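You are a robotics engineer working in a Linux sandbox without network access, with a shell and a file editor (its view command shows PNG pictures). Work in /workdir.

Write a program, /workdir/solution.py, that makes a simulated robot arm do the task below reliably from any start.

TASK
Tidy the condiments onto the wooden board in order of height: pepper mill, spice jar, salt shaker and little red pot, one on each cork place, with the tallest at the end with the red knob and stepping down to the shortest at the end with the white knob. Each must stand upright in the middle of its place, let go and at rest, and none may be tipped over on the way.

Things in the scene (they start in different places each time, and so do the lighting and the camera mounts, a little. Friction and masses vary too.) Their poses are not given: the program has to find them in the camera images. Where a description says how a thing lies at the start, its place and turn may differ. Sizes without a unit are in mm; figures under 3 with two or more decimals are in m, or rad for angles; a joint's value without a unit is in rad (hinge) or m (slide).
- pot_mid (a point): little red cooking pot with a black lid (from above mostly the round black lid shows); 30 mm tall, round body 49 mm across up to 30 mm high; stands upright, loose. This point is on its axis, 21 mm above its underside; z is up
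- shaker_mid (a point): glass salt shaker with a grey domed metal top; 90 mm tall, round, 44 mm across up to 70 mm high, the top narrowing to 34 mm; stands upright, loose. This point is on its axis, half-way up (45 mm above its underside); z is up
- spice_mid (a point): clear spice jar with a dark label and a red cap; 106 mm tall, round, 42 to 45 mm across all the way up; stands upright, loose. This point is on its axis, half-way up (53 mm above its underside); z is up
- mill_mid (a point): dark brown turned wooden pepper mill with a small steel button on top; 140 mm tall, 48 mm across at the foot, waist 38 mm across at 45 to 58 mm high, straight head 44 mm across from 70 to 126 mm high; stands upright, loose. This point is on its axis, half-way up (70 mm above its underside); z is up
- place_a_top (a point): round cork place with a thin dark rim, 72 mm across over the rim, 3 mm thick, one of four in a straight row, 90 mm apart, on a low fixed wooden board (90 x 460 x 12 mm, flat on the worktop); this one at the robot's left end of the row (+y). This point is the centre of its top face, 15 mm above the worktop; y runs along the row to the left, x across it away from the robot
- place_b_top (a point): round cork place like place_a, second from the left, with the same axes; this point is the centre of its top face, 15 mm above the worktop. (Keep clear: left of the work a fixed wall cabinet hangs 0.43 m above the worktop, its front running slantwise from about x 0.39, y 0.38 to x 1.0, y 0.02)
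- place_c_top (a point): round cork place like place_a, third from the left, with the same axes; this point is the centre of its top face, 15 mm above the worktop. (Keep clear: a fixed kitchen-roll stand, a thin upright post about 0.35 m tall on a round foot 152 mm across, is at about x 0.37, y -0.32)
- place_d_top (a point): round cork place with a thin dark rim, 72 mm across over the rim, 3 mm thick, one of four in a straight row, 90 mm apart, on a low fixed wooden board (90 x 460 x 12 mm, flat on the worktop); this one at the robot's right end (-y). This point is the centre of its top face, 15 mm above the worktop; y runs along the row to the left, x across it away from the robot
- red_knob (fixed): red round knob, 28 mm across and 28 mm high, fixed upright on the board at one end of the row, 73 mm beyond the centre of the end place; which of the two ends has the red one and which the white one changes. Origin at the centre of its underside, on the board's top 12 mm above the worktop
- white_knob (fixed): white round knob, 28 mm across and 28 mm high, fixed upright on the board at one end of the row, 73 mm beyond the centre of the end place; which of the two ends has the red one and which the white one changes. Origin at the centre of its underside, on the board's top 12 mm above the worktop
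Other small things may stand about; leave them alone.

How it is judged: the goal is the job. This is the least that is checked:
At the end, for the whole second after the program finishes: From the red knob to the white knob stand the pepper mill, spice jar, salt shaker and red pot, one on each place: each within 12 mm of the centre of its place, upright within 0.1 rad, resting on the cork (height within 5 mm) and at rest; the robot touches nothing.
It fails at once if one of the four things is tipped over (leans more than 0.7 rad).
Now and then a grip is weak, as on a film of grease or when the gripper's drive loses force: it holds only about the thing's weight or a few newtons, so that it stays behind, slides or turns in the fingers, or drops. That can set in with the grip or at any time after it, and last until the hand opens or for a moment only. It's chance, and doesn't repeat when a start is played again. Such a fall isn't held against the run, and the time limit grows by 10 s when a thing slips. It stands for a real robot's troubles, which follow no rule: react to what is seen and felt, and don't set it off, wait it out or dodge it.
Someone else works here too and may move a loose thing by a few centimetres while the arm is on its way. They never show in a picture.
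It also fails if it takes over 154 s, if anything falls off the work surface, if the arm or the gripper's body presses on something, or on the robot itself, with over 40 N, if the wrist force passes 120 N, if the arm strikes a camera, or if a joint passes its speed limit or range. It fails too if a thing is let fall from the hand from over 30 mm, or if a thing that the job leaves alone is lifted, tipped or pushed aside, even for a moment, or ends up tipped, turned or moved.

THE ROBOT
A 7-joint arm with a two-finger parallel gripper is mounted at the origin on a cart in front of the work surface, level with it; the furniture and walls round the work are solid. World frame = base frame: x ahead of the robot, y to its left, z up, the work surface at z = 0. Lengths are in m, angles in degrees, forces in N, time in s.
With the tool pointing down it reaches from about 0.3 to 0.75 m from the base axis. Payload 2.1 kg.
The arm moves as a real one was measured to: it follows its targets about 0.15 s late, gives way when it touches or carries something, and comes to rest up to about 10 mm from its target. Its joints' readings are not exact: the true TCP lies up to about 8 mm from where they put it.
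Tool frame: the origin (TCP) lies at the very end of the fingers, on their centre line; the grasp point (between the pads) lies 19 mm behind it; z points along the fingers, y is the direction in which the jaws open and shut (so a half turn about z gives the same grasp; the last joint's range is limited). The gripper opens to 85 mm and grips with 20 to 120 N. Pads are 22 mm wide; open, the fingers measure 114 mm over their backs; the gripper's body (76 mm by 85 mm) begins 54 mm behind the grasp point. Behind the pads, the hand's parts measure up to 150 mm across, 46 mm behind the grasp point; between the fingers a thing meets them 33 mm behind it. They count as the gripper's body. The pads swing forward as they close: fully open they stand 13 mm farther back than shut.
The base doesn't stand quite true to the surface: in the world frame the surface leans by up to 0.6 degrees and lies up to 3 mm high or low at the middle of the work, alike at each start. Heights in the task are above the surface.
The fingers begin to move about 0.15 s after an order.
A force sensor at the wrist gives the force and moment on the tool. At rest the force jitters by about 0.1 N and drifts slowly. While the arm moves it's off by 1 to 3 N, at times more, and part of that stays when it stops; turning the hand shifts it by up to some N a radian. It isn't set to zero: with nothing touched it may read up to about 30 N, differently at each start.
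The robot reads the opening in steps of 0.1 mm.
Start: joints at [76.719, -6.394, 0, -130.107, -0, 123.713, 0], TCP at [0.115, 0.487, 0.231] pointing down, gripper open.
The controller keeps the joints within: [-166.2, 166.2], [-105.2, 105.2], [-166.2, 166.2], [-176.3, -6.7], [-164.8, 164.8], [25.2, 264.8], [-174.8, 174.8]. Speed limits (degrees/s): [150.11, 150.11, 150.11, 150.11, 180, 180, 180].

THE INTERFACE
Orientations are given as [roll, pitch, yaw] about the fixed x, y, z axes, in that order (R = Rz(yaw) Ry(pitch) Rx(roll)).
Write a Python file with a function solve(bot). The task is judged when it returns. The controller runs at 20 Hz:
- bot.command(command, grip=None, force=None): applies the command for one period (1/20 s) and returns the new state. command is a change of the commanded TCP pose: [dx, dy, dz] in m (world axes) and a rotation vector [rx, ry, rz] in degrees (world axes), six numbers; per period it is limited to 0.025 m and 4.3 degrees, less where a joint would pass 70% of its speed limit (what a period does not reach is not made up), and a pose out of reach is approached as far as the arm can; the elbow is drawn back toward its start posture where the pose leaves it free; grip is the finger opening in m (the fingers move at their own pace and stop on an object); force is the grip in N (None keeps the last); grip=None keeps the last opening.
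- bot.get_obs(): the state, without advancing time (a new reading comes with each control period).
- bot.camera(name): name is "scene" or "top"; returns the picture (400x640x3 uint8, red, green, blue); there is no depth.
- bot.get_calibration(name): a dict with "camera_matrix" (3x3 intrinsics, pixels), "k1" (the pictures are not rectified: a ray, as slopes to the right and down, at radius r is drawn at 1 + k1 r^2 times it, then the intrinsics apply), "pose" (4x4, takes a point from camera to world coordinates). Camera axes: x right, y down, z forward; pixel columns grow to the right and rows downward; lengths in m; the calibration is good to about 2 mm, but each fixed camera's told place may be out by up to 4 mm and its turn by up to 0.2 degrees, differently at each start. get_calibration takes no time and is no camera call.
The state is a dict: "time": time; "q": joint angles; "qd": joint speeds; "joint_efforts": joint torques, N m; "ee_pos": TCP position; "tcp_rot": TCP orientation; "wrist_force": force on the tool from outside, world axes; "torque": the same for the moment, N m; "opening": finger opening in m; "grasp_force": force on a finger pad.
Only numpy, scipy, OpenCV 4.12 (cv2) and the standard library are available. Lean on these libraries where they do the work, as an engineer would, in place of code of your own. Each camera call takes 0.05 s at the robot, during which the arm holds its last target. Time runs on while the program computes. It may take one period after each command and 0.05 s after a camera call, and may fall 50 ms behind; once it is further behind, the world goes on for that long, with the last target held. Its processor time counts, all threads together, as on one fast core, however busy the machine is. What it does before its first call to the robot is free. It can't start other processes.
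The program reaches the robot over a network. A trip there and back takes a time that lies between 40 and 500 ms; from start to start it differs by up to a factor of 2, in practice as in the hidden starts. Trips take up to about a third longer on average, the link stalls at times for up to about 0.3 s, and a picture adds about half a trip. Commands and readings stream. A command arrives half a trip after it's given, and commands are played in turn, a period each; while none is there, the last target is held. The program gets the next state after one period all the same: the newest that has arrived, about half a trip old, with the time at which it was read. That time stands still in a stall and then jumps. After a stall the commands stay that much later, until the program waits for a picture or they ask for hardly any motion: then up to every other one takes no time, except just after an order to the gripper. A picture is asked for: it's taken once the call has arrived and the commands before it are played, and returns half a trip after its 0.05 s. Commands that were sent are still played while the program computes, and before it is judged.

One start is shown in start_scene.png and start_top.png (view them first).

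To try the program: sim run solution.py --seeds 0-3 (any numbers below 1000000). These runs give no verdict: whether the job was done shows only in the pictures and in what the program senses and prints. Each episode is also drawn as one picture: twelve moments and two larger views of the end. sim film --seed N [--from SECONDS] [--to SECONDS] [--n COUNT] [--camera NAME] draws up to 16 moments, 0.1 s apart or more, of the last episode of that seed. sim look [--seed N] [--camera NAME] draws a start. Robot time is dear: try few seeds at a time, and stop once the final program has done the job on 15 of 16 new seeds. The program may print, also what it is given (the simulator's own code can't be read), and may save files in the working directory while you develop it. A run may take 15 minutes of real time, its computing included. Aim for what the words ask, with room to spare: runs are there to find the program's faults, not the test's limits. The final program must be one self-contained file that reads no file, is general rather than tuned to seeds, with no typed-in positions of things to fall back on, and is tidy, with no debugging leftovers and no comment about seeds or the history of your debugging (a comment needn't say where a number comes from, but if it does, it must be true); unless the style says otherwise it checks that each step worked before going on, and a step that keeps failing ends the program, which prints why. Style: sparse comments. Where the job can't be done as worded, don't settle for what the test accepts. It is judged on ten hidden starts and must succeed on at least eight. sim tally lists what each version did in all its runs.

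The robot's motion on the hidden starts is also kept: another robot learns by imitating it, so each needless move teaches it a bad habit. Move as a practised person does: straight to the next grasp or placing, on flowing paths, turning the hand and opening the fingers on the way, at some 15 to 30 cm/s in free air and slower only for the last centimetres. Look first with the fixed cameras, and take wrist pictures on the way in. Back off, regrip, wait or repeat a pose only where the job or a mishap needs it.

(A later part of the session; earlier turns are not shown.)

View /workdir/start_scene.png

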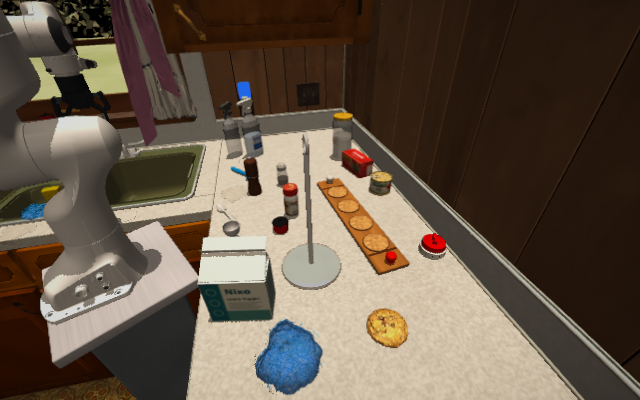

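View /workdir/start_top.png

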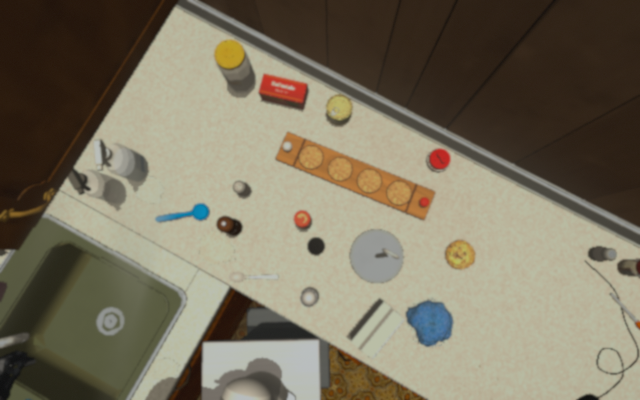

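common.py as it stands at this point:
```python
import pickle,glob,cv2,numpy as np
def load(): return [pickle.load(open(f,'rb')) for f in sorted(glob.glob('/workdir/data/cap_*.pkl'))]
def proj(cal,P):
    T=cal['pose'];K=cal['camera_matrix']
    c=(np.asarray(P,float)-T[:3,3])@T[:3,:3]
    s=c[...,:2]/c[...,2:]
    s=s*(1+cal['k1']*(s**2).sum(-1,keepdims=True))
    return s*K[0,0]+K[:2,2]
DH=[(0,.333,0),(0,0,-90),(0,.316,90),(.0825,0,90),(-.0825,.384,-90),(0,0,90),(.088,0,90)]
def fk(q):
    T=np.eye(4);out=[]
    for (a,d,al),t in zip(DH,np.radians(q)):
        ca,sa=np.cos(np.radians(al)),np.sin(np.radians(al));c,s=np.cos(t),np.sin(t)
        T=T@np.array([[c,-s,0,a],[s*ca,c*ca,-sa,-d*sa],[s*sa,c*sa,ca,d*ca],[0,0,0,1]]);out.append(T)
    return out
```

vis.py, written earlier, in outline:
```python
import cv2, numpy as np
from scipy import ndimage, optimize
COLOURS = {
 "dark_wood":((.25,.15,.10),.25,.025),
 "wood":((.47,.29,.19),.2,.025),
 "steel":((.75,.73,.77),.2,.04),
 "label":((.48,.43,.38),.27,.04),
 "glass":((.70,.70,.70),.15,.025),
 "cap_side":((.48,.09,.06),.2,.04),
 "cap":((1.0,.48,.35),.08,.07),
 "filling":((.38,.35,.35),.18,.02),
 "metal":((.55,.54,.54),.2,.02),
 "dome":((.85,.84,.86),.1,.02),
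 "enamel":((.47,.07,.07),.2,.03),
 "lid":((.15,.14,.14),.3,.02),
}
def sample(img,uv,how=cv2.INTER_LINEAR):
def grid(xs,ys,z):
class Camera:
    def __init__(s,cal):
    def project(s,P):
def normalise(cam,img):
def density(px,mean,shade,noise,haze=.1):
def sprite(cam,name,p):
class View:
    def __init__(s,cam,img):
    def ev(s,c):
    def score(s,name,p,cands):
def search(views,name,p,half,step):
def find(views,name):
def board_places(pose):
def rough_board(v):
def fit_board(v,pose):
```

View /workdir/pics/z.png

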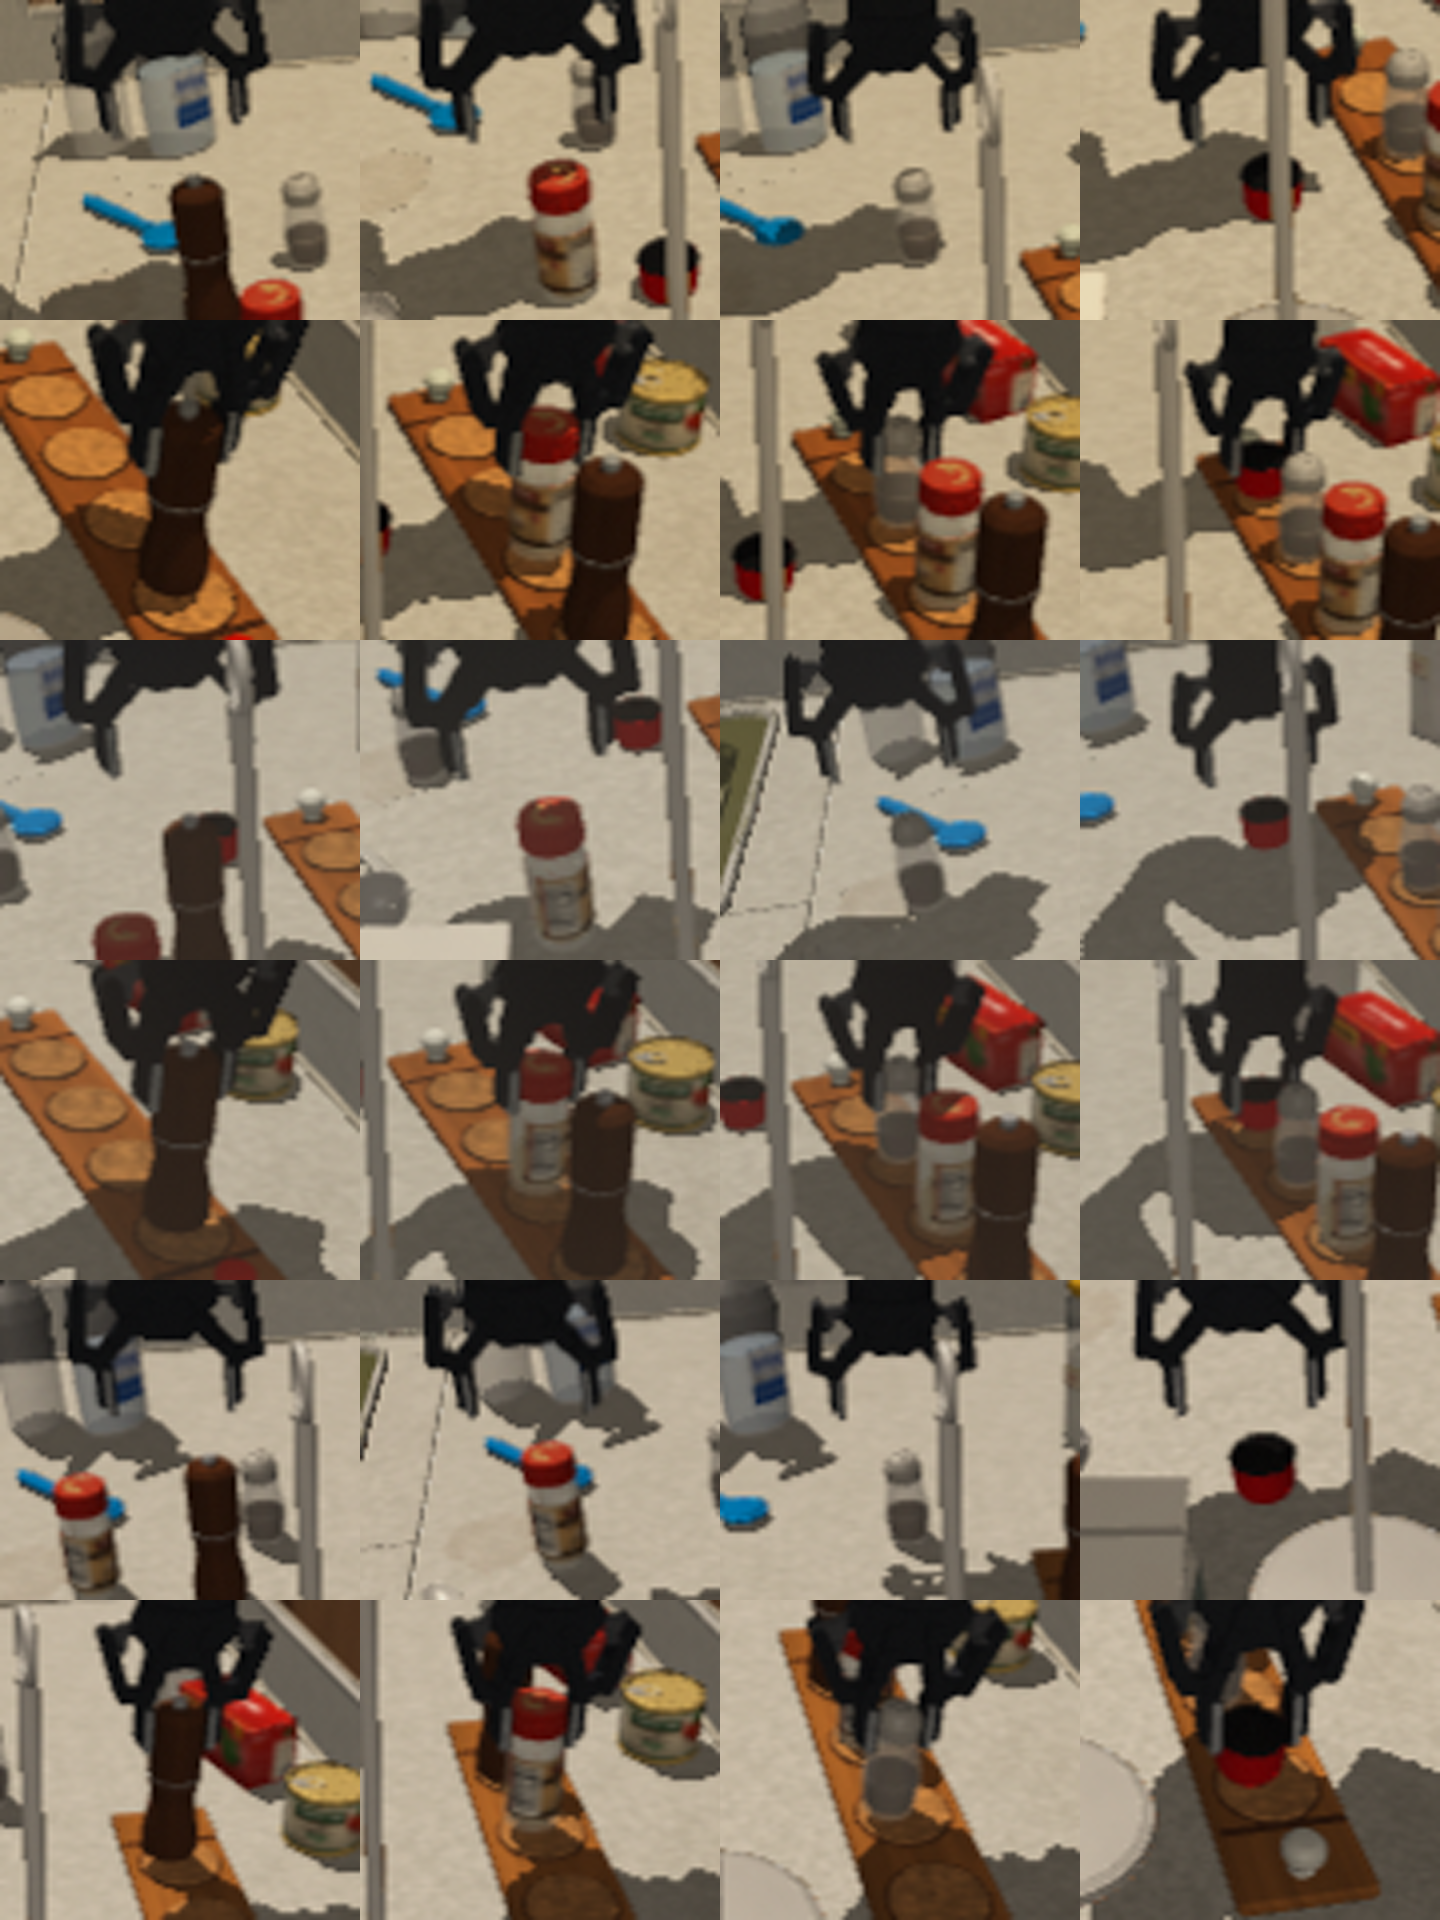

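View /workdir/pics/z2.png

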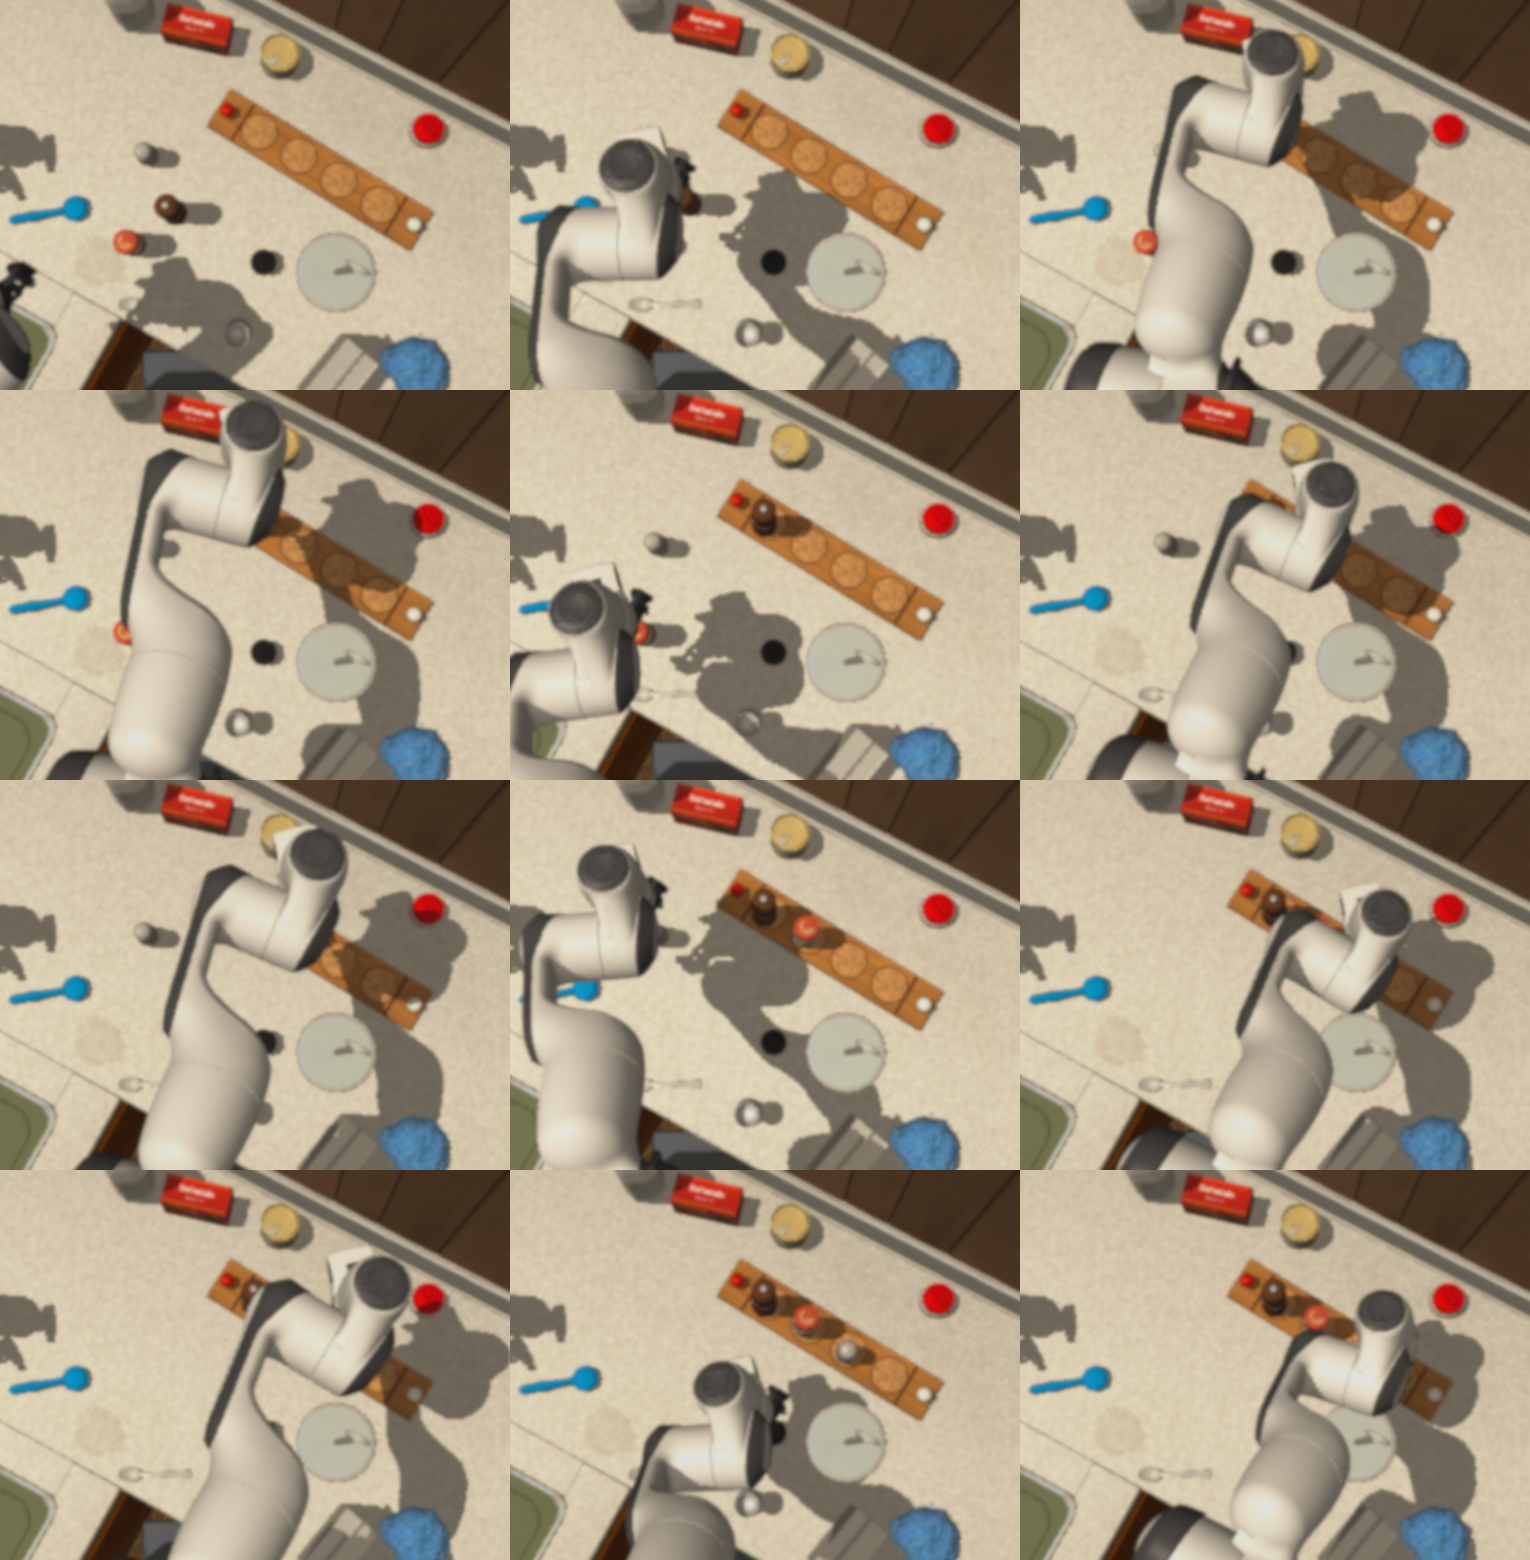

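```bash
cd /workdir; cat > a3.py <<'E'
from common import *; from vis import *
from scipy.spatial.transform import Rotation as Rot
np.set_printoptions(precision=1,suppress=True,linewidth=220)
RR=lambda o:Rot.from_euler('xyz',o['tcp_rot'],degrees=True).as_matrix()
for f in sorted(glob.glob('data/ex_*'))[:3]:
    L=pickle.load(open(f,'rb'));cams={n:Camera(c) for n,c in L['cal'].items()}
    P={(t,n):(im,o) for t,n,im,o in L['pics']}
    W=lambda t,n:View(cams[n],P[t,n][0])
    V=[W('start',n) for n in cams];r,_=rough_board(V[0]);b0,_=fit_board(V[0],r);b1,_=fit_board(V[1],b0)
    cams['top'].pos[:2]-=(b0-b1)[:2]/2;cams['scene'].pos[:2]+=(b0-b1)[:2]/2
    for n,pl in zip(SHAPES,L['P']):
        et=search([W('end','top')],n,pl,.02,.0005);es=search([W('end','scene')],n,pl,.02,.0005)
        p0=search([W(n+'_hover','scene')],n,L['pos'][n],.03,.0005)[0]
        if np.linalg.norm(p0-L['pos'][n])<.01:p0=L['pos'][n]
        og=P[n+'_grip','scene'][1];h=RR(og).T@(p0-og['ee_pos']);h0=h.copy()
        g=RR(og)[:,1];h=RR(og).T@(p0-og['ee_pos']-g*((p0-og['ee_pos'])@g))
        op=P[n+'_place','scene'][1];fp=op['ee_pos']+RR(op)@h;m=search([W(n+'_place','scene')],n,fp,.02,.0005)
        ot=P[n+'_touched','scene'][1];ft=ot['ee_pos']+RR(ot)@h
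        print('%-7s final top'%n,(et[0]-pl)[:2]*1e3,int(et[1]),'scene',(es[0]-pl)[:2]*1e3,int(es[1]),'| true-pred',(et[0]-ft)*1e3,'inhand meas',(m[0]-fp)[:2]*1e3,int(m[1]),'h',h0*1e3)
D=load();ims=[]
for d in D[:8]:
    c=Camera(d['scene_cal']);p=np.array([.37,-.32,0]);e=p-c.pos;e[2]=0;e/=np.linalg.norm(e);lat=np.array([e[1],-e[0],0])
    u,z=np.meshgrid(np.arange(-40,41),np.arange(400,-21,-1))
    im=sample(d['scene'],c.project(p+(u[...,None]*lat+z[...,None]*UP)/1000))[...,::-1].copy();im[::10,40]=(0,0,255);im[50,:]=(255,0,0);ims.append(im)
cv2.imwrite('pics/z.png',cv2.resize(np.hstack(ims),None,fx=2,fy=2))
E
python3 a3.py
```

View /workdir/pics/z.png

```text
mill    final top [ 1.5 12. ] 1756 scene [-2.  10.5] 4718 | true-pred [ 1.9  6.  -0.6] inhand meas [-1.   4.5] 4368 h [ 0.8 -0.2 95.5]
spice   final top [-6.   5.5] 1138 scene [-8.5  4.5] 1873 | true-pred [-2.2  5.1 -1.7] inhand meas [-4.  3.] 1375 h [-2.2  0.2 69.2]
shaker  final top [-4.5  6.5] 237 scene [-5.5  8. ] 639 | true-pred [-2.3  2.3  0.3] inhand meas [-1.  9.] 576 h [ 1.2  0.1 48.9]
pot     final top [-9.5  5. ] 899 scene [-9.  8.] 819 | true-pred [-6.4  3.7 -2.8] inhand meas [-10.5   2.5] 914 h [ 0.8  2.9 17.7]
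mill    final top [-1.   4.5] 1666 scene [-1.5  5.5] 3483 | true-pred [ 0.4  0.2 -1.5] inhand meas [-6.5 -3.5] 3311 h [-1.4  0.6 94.7]
spice   final top [-4.5  1.5] 1171 scene [-5.5  1. ] 1693 | true-pred [-0.6  1.1 -2.7] inhand meas [-1.5 -8. ] 1225 h [-2.3 -0.4 69.4]
shaker  final top [-2.   4.5] 303 scene [0.5 9. ] 688 | true-pred [ 0.1 -1.  -2.2] inhand meas [-1.   1.5] 603 h [ 0.8 -0.4 47.8]
pot     final top [-2.5  3.5] 967 scene [-1.5 11. ] 588 | true-pred [ 0.4  1.4 -0.8] inhand meas [-2.   7.5] 655 h [ 2.5  2.6 17.6]
mill    final top [-7.  8.] 1823 scene [-6.  10.5] 2290 | true-pred [-4.3  4.5  0.2] inhand meas [-1.   5.5] 3041 h [-0.7 -0.6 96.3]
spice   final top [-3.5  8. ] 1016 scene [-5.   8.5] 1363 | true-pred [-1.3  4.2 -1.1] inhand meas [-2.   3.5] 1325 h [-2.3  1.5 69. ]
shaker  final top [-7.  7.] 165 scene [-5.  12.5] 859 | true-pred [-6.7  0.8 -6.2] inhand meas [-5.5  1. ] 780 h [ 1.7  0.3 48.6]
pot     final top [-6.5  4.5] 1020 scene [-4.5  8. ] 1869 | true-pred [-5.5  0.6 -1.8] inhand meas [-5.5  2.5] 1893 h [ 8.  -0.1 16.6]
```

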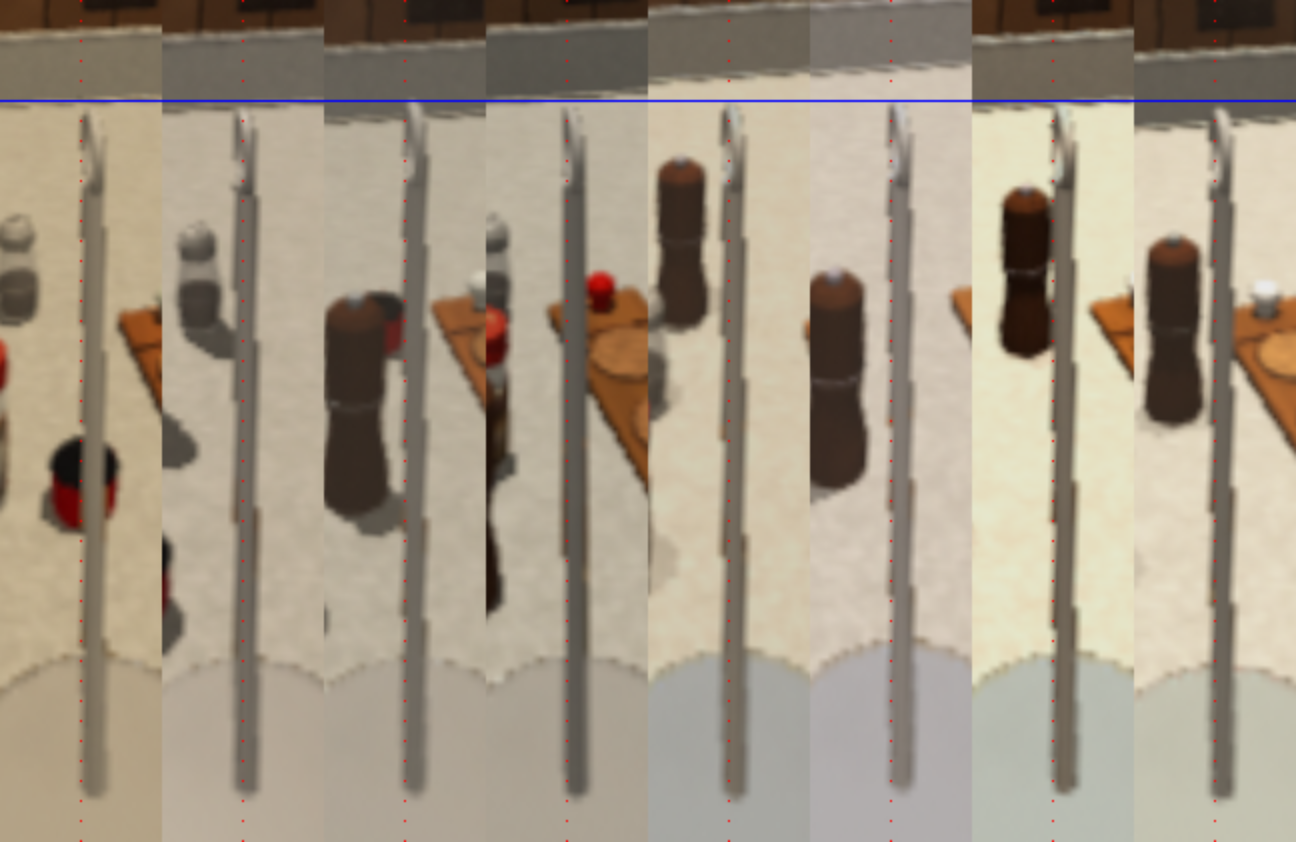

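```bash
cd /workdir; cat > clr.py <<'E'
from common import *
from scipy.spatial.transform import Rotation as Rot
from scipy.optimize import least_squares
np.set_printoptions(precision=3,suppress=True)
def ik(p,R,q3):
    def f(x):
        q=np.r_[x[:2],q3,x[2:]];T=fk(q)[-1]
        return np.r_[T[:3,3]+T[:3,2]*.2804-p,.3*Rot.from_matrix(T[:3,:3]@R.T).as_rotvec()]
    x=least_squares(f,[-30,30,-105,0,135,-90]).x;return np.r_[x[:2],q3,x[2:]]
def caps(q):
    F=fk(q);P=lambda i,v:(F[i]@np.r_[v,1])[:3]
    return {'l5a':(P(4,(0,0,-.32)),P(4,(0,0,-.21)),.06),'beam':(P(4,(0,.06,-.2)),P(4,(0,.09,0)),.04),'l5w':(P(4,(0,.08,0)),P(4,(0,0,0)),.055),
     'l6':(P(5,(0,0,0)),P(5,(.088,0,0)),.055),'l7':(P(6,(0,0,-.05)),P(6,(0,0,.107)),.05)}
def clear(q):
    post=np.c_[np.full(36,.372),np.full(36,-.322),np.linspace(0,.35,36)];o={}
    for k,(a,b,r) in caps(q).items():
        s=np.linspace(0,1,20)[:,None]*(b-a)+a;o[k]=np.linalg.norm(s[:,None]-post,axis=2).min()-r-.008
    k=min(o,key=o.get);return '%s %.0f'%(k,o[k]*1e3)
for x,y,yaw in((.505,-.434,-.55),(.496,-.409,-.59),(.49,-.44,-.6),(.513,-.385,-.4),(.533,-.311,-.35),(.52,-.35,-.25),(.575,-.37,-.38),(.55,-.42,-.35)):
    R0=Rot.from_euler('xyz',[np.pi,0,yaw+np.pi/2]);d=np.array([-np.sin(yaw),np.cos(yaw)])*.09
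    print((x,y),'pot',[ (l,clear(ik([x,y,.022],(Rot.from_rotvec(np.radians(-l)*np.array([np.cos(yaw),np.sin(yaw),0]))*R0).as_matrix(),-4))) for l in(0,8,12,15,20)],
      'mill',clear(ik([x,y,.11],R0.as_matrix(),0)),'shaker c',clear(ik([x+d[0],y+d[1],.06],R0.as_matrix(),0)))
R0=Rot.from_euler('xyz',[np.pi,0,1.15]).as_matrix()
for x,y in((.385,-.19),(.44,-.22),(.39,-.22),(.46,-.25)): print((x,y),[clear(ik([x,y,z],R0,0)) for z in(.012,.05,.1)])
E
python3 clr.py
```

```text
(0.505, -0.434) pot [(0, 'l5w 23'), (8, 'l5w 22'), (12, 'l5w 25'), (15, 'l5w 28'), (20, 'l5w 36')] mill l5w 32 shaker c l5w 44
(0.496, -0.409) pot [(0, 'l5w 2'), (8, 'l5w 7'), (12, 'l5w 13'), (15, 'l5w 19'), (20, 'l5w 31')] mill l5w 13 shaker c l5w 42
(0.49, -0.44) pot [(0, 'l5w 16'), (8, 'l5w 13'), (12, 'l5w 15'), (15, 'l5w 19'), (20, 'l5w 27')] mill l5w 25 shaker c l5w 33
(0.513, -0.385) pot [(0, 'l5w 10'), (8, 'l5w 16'), (12, 'l5w 21'), (15, 'l5w 26'), (20, 'l5w 37')] mill l5w 19 shaker c l5w 54
(0.533, -0.311) pot [(0, 'l5w 42'), (8, 'l5w 56'), (12, 'l5w 65'), (15, 'l5w 72'), (20, 'l5w 85')] mill l5w 46 shaker c l5w 106
(0.52, -0.35) pot [(0, 'l5w 18'), (8, 'l5w 26'), (12, 'l5w 31'), (15, 'l5w 36'), (20, 'l5w 46')] mill l5w 25 shaker c l5w 70
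(0.575, -0.37) pot [(0, 'l5a 67'), (8, 'l5w 76'), (12, 'l5w 83'), (15, 'l5a 86'), (20, 'l5a 93')] mill l5w 72 shaker c l5w 110
(0.55, -0.42) pot [(0, 'l5a 45'), (8, 'l5w 53'), (12, 'l5w 55'), (15, 'l5w 57'), (20, 'l5w 62')] mill l5w 61 shaker c l5w 73
(0.385, -0.19) ['l6 70', 'l6 70', 'l6 73']
(0.44, -0.22) ['l6 59', 'l6 59', 'l6 62']
(0.39, -0.22) ['l6 41', 'l6 41', 'l6 45']
(0.46, -0.25) ['l6 42', 'l6 42', 'l6 47']
```

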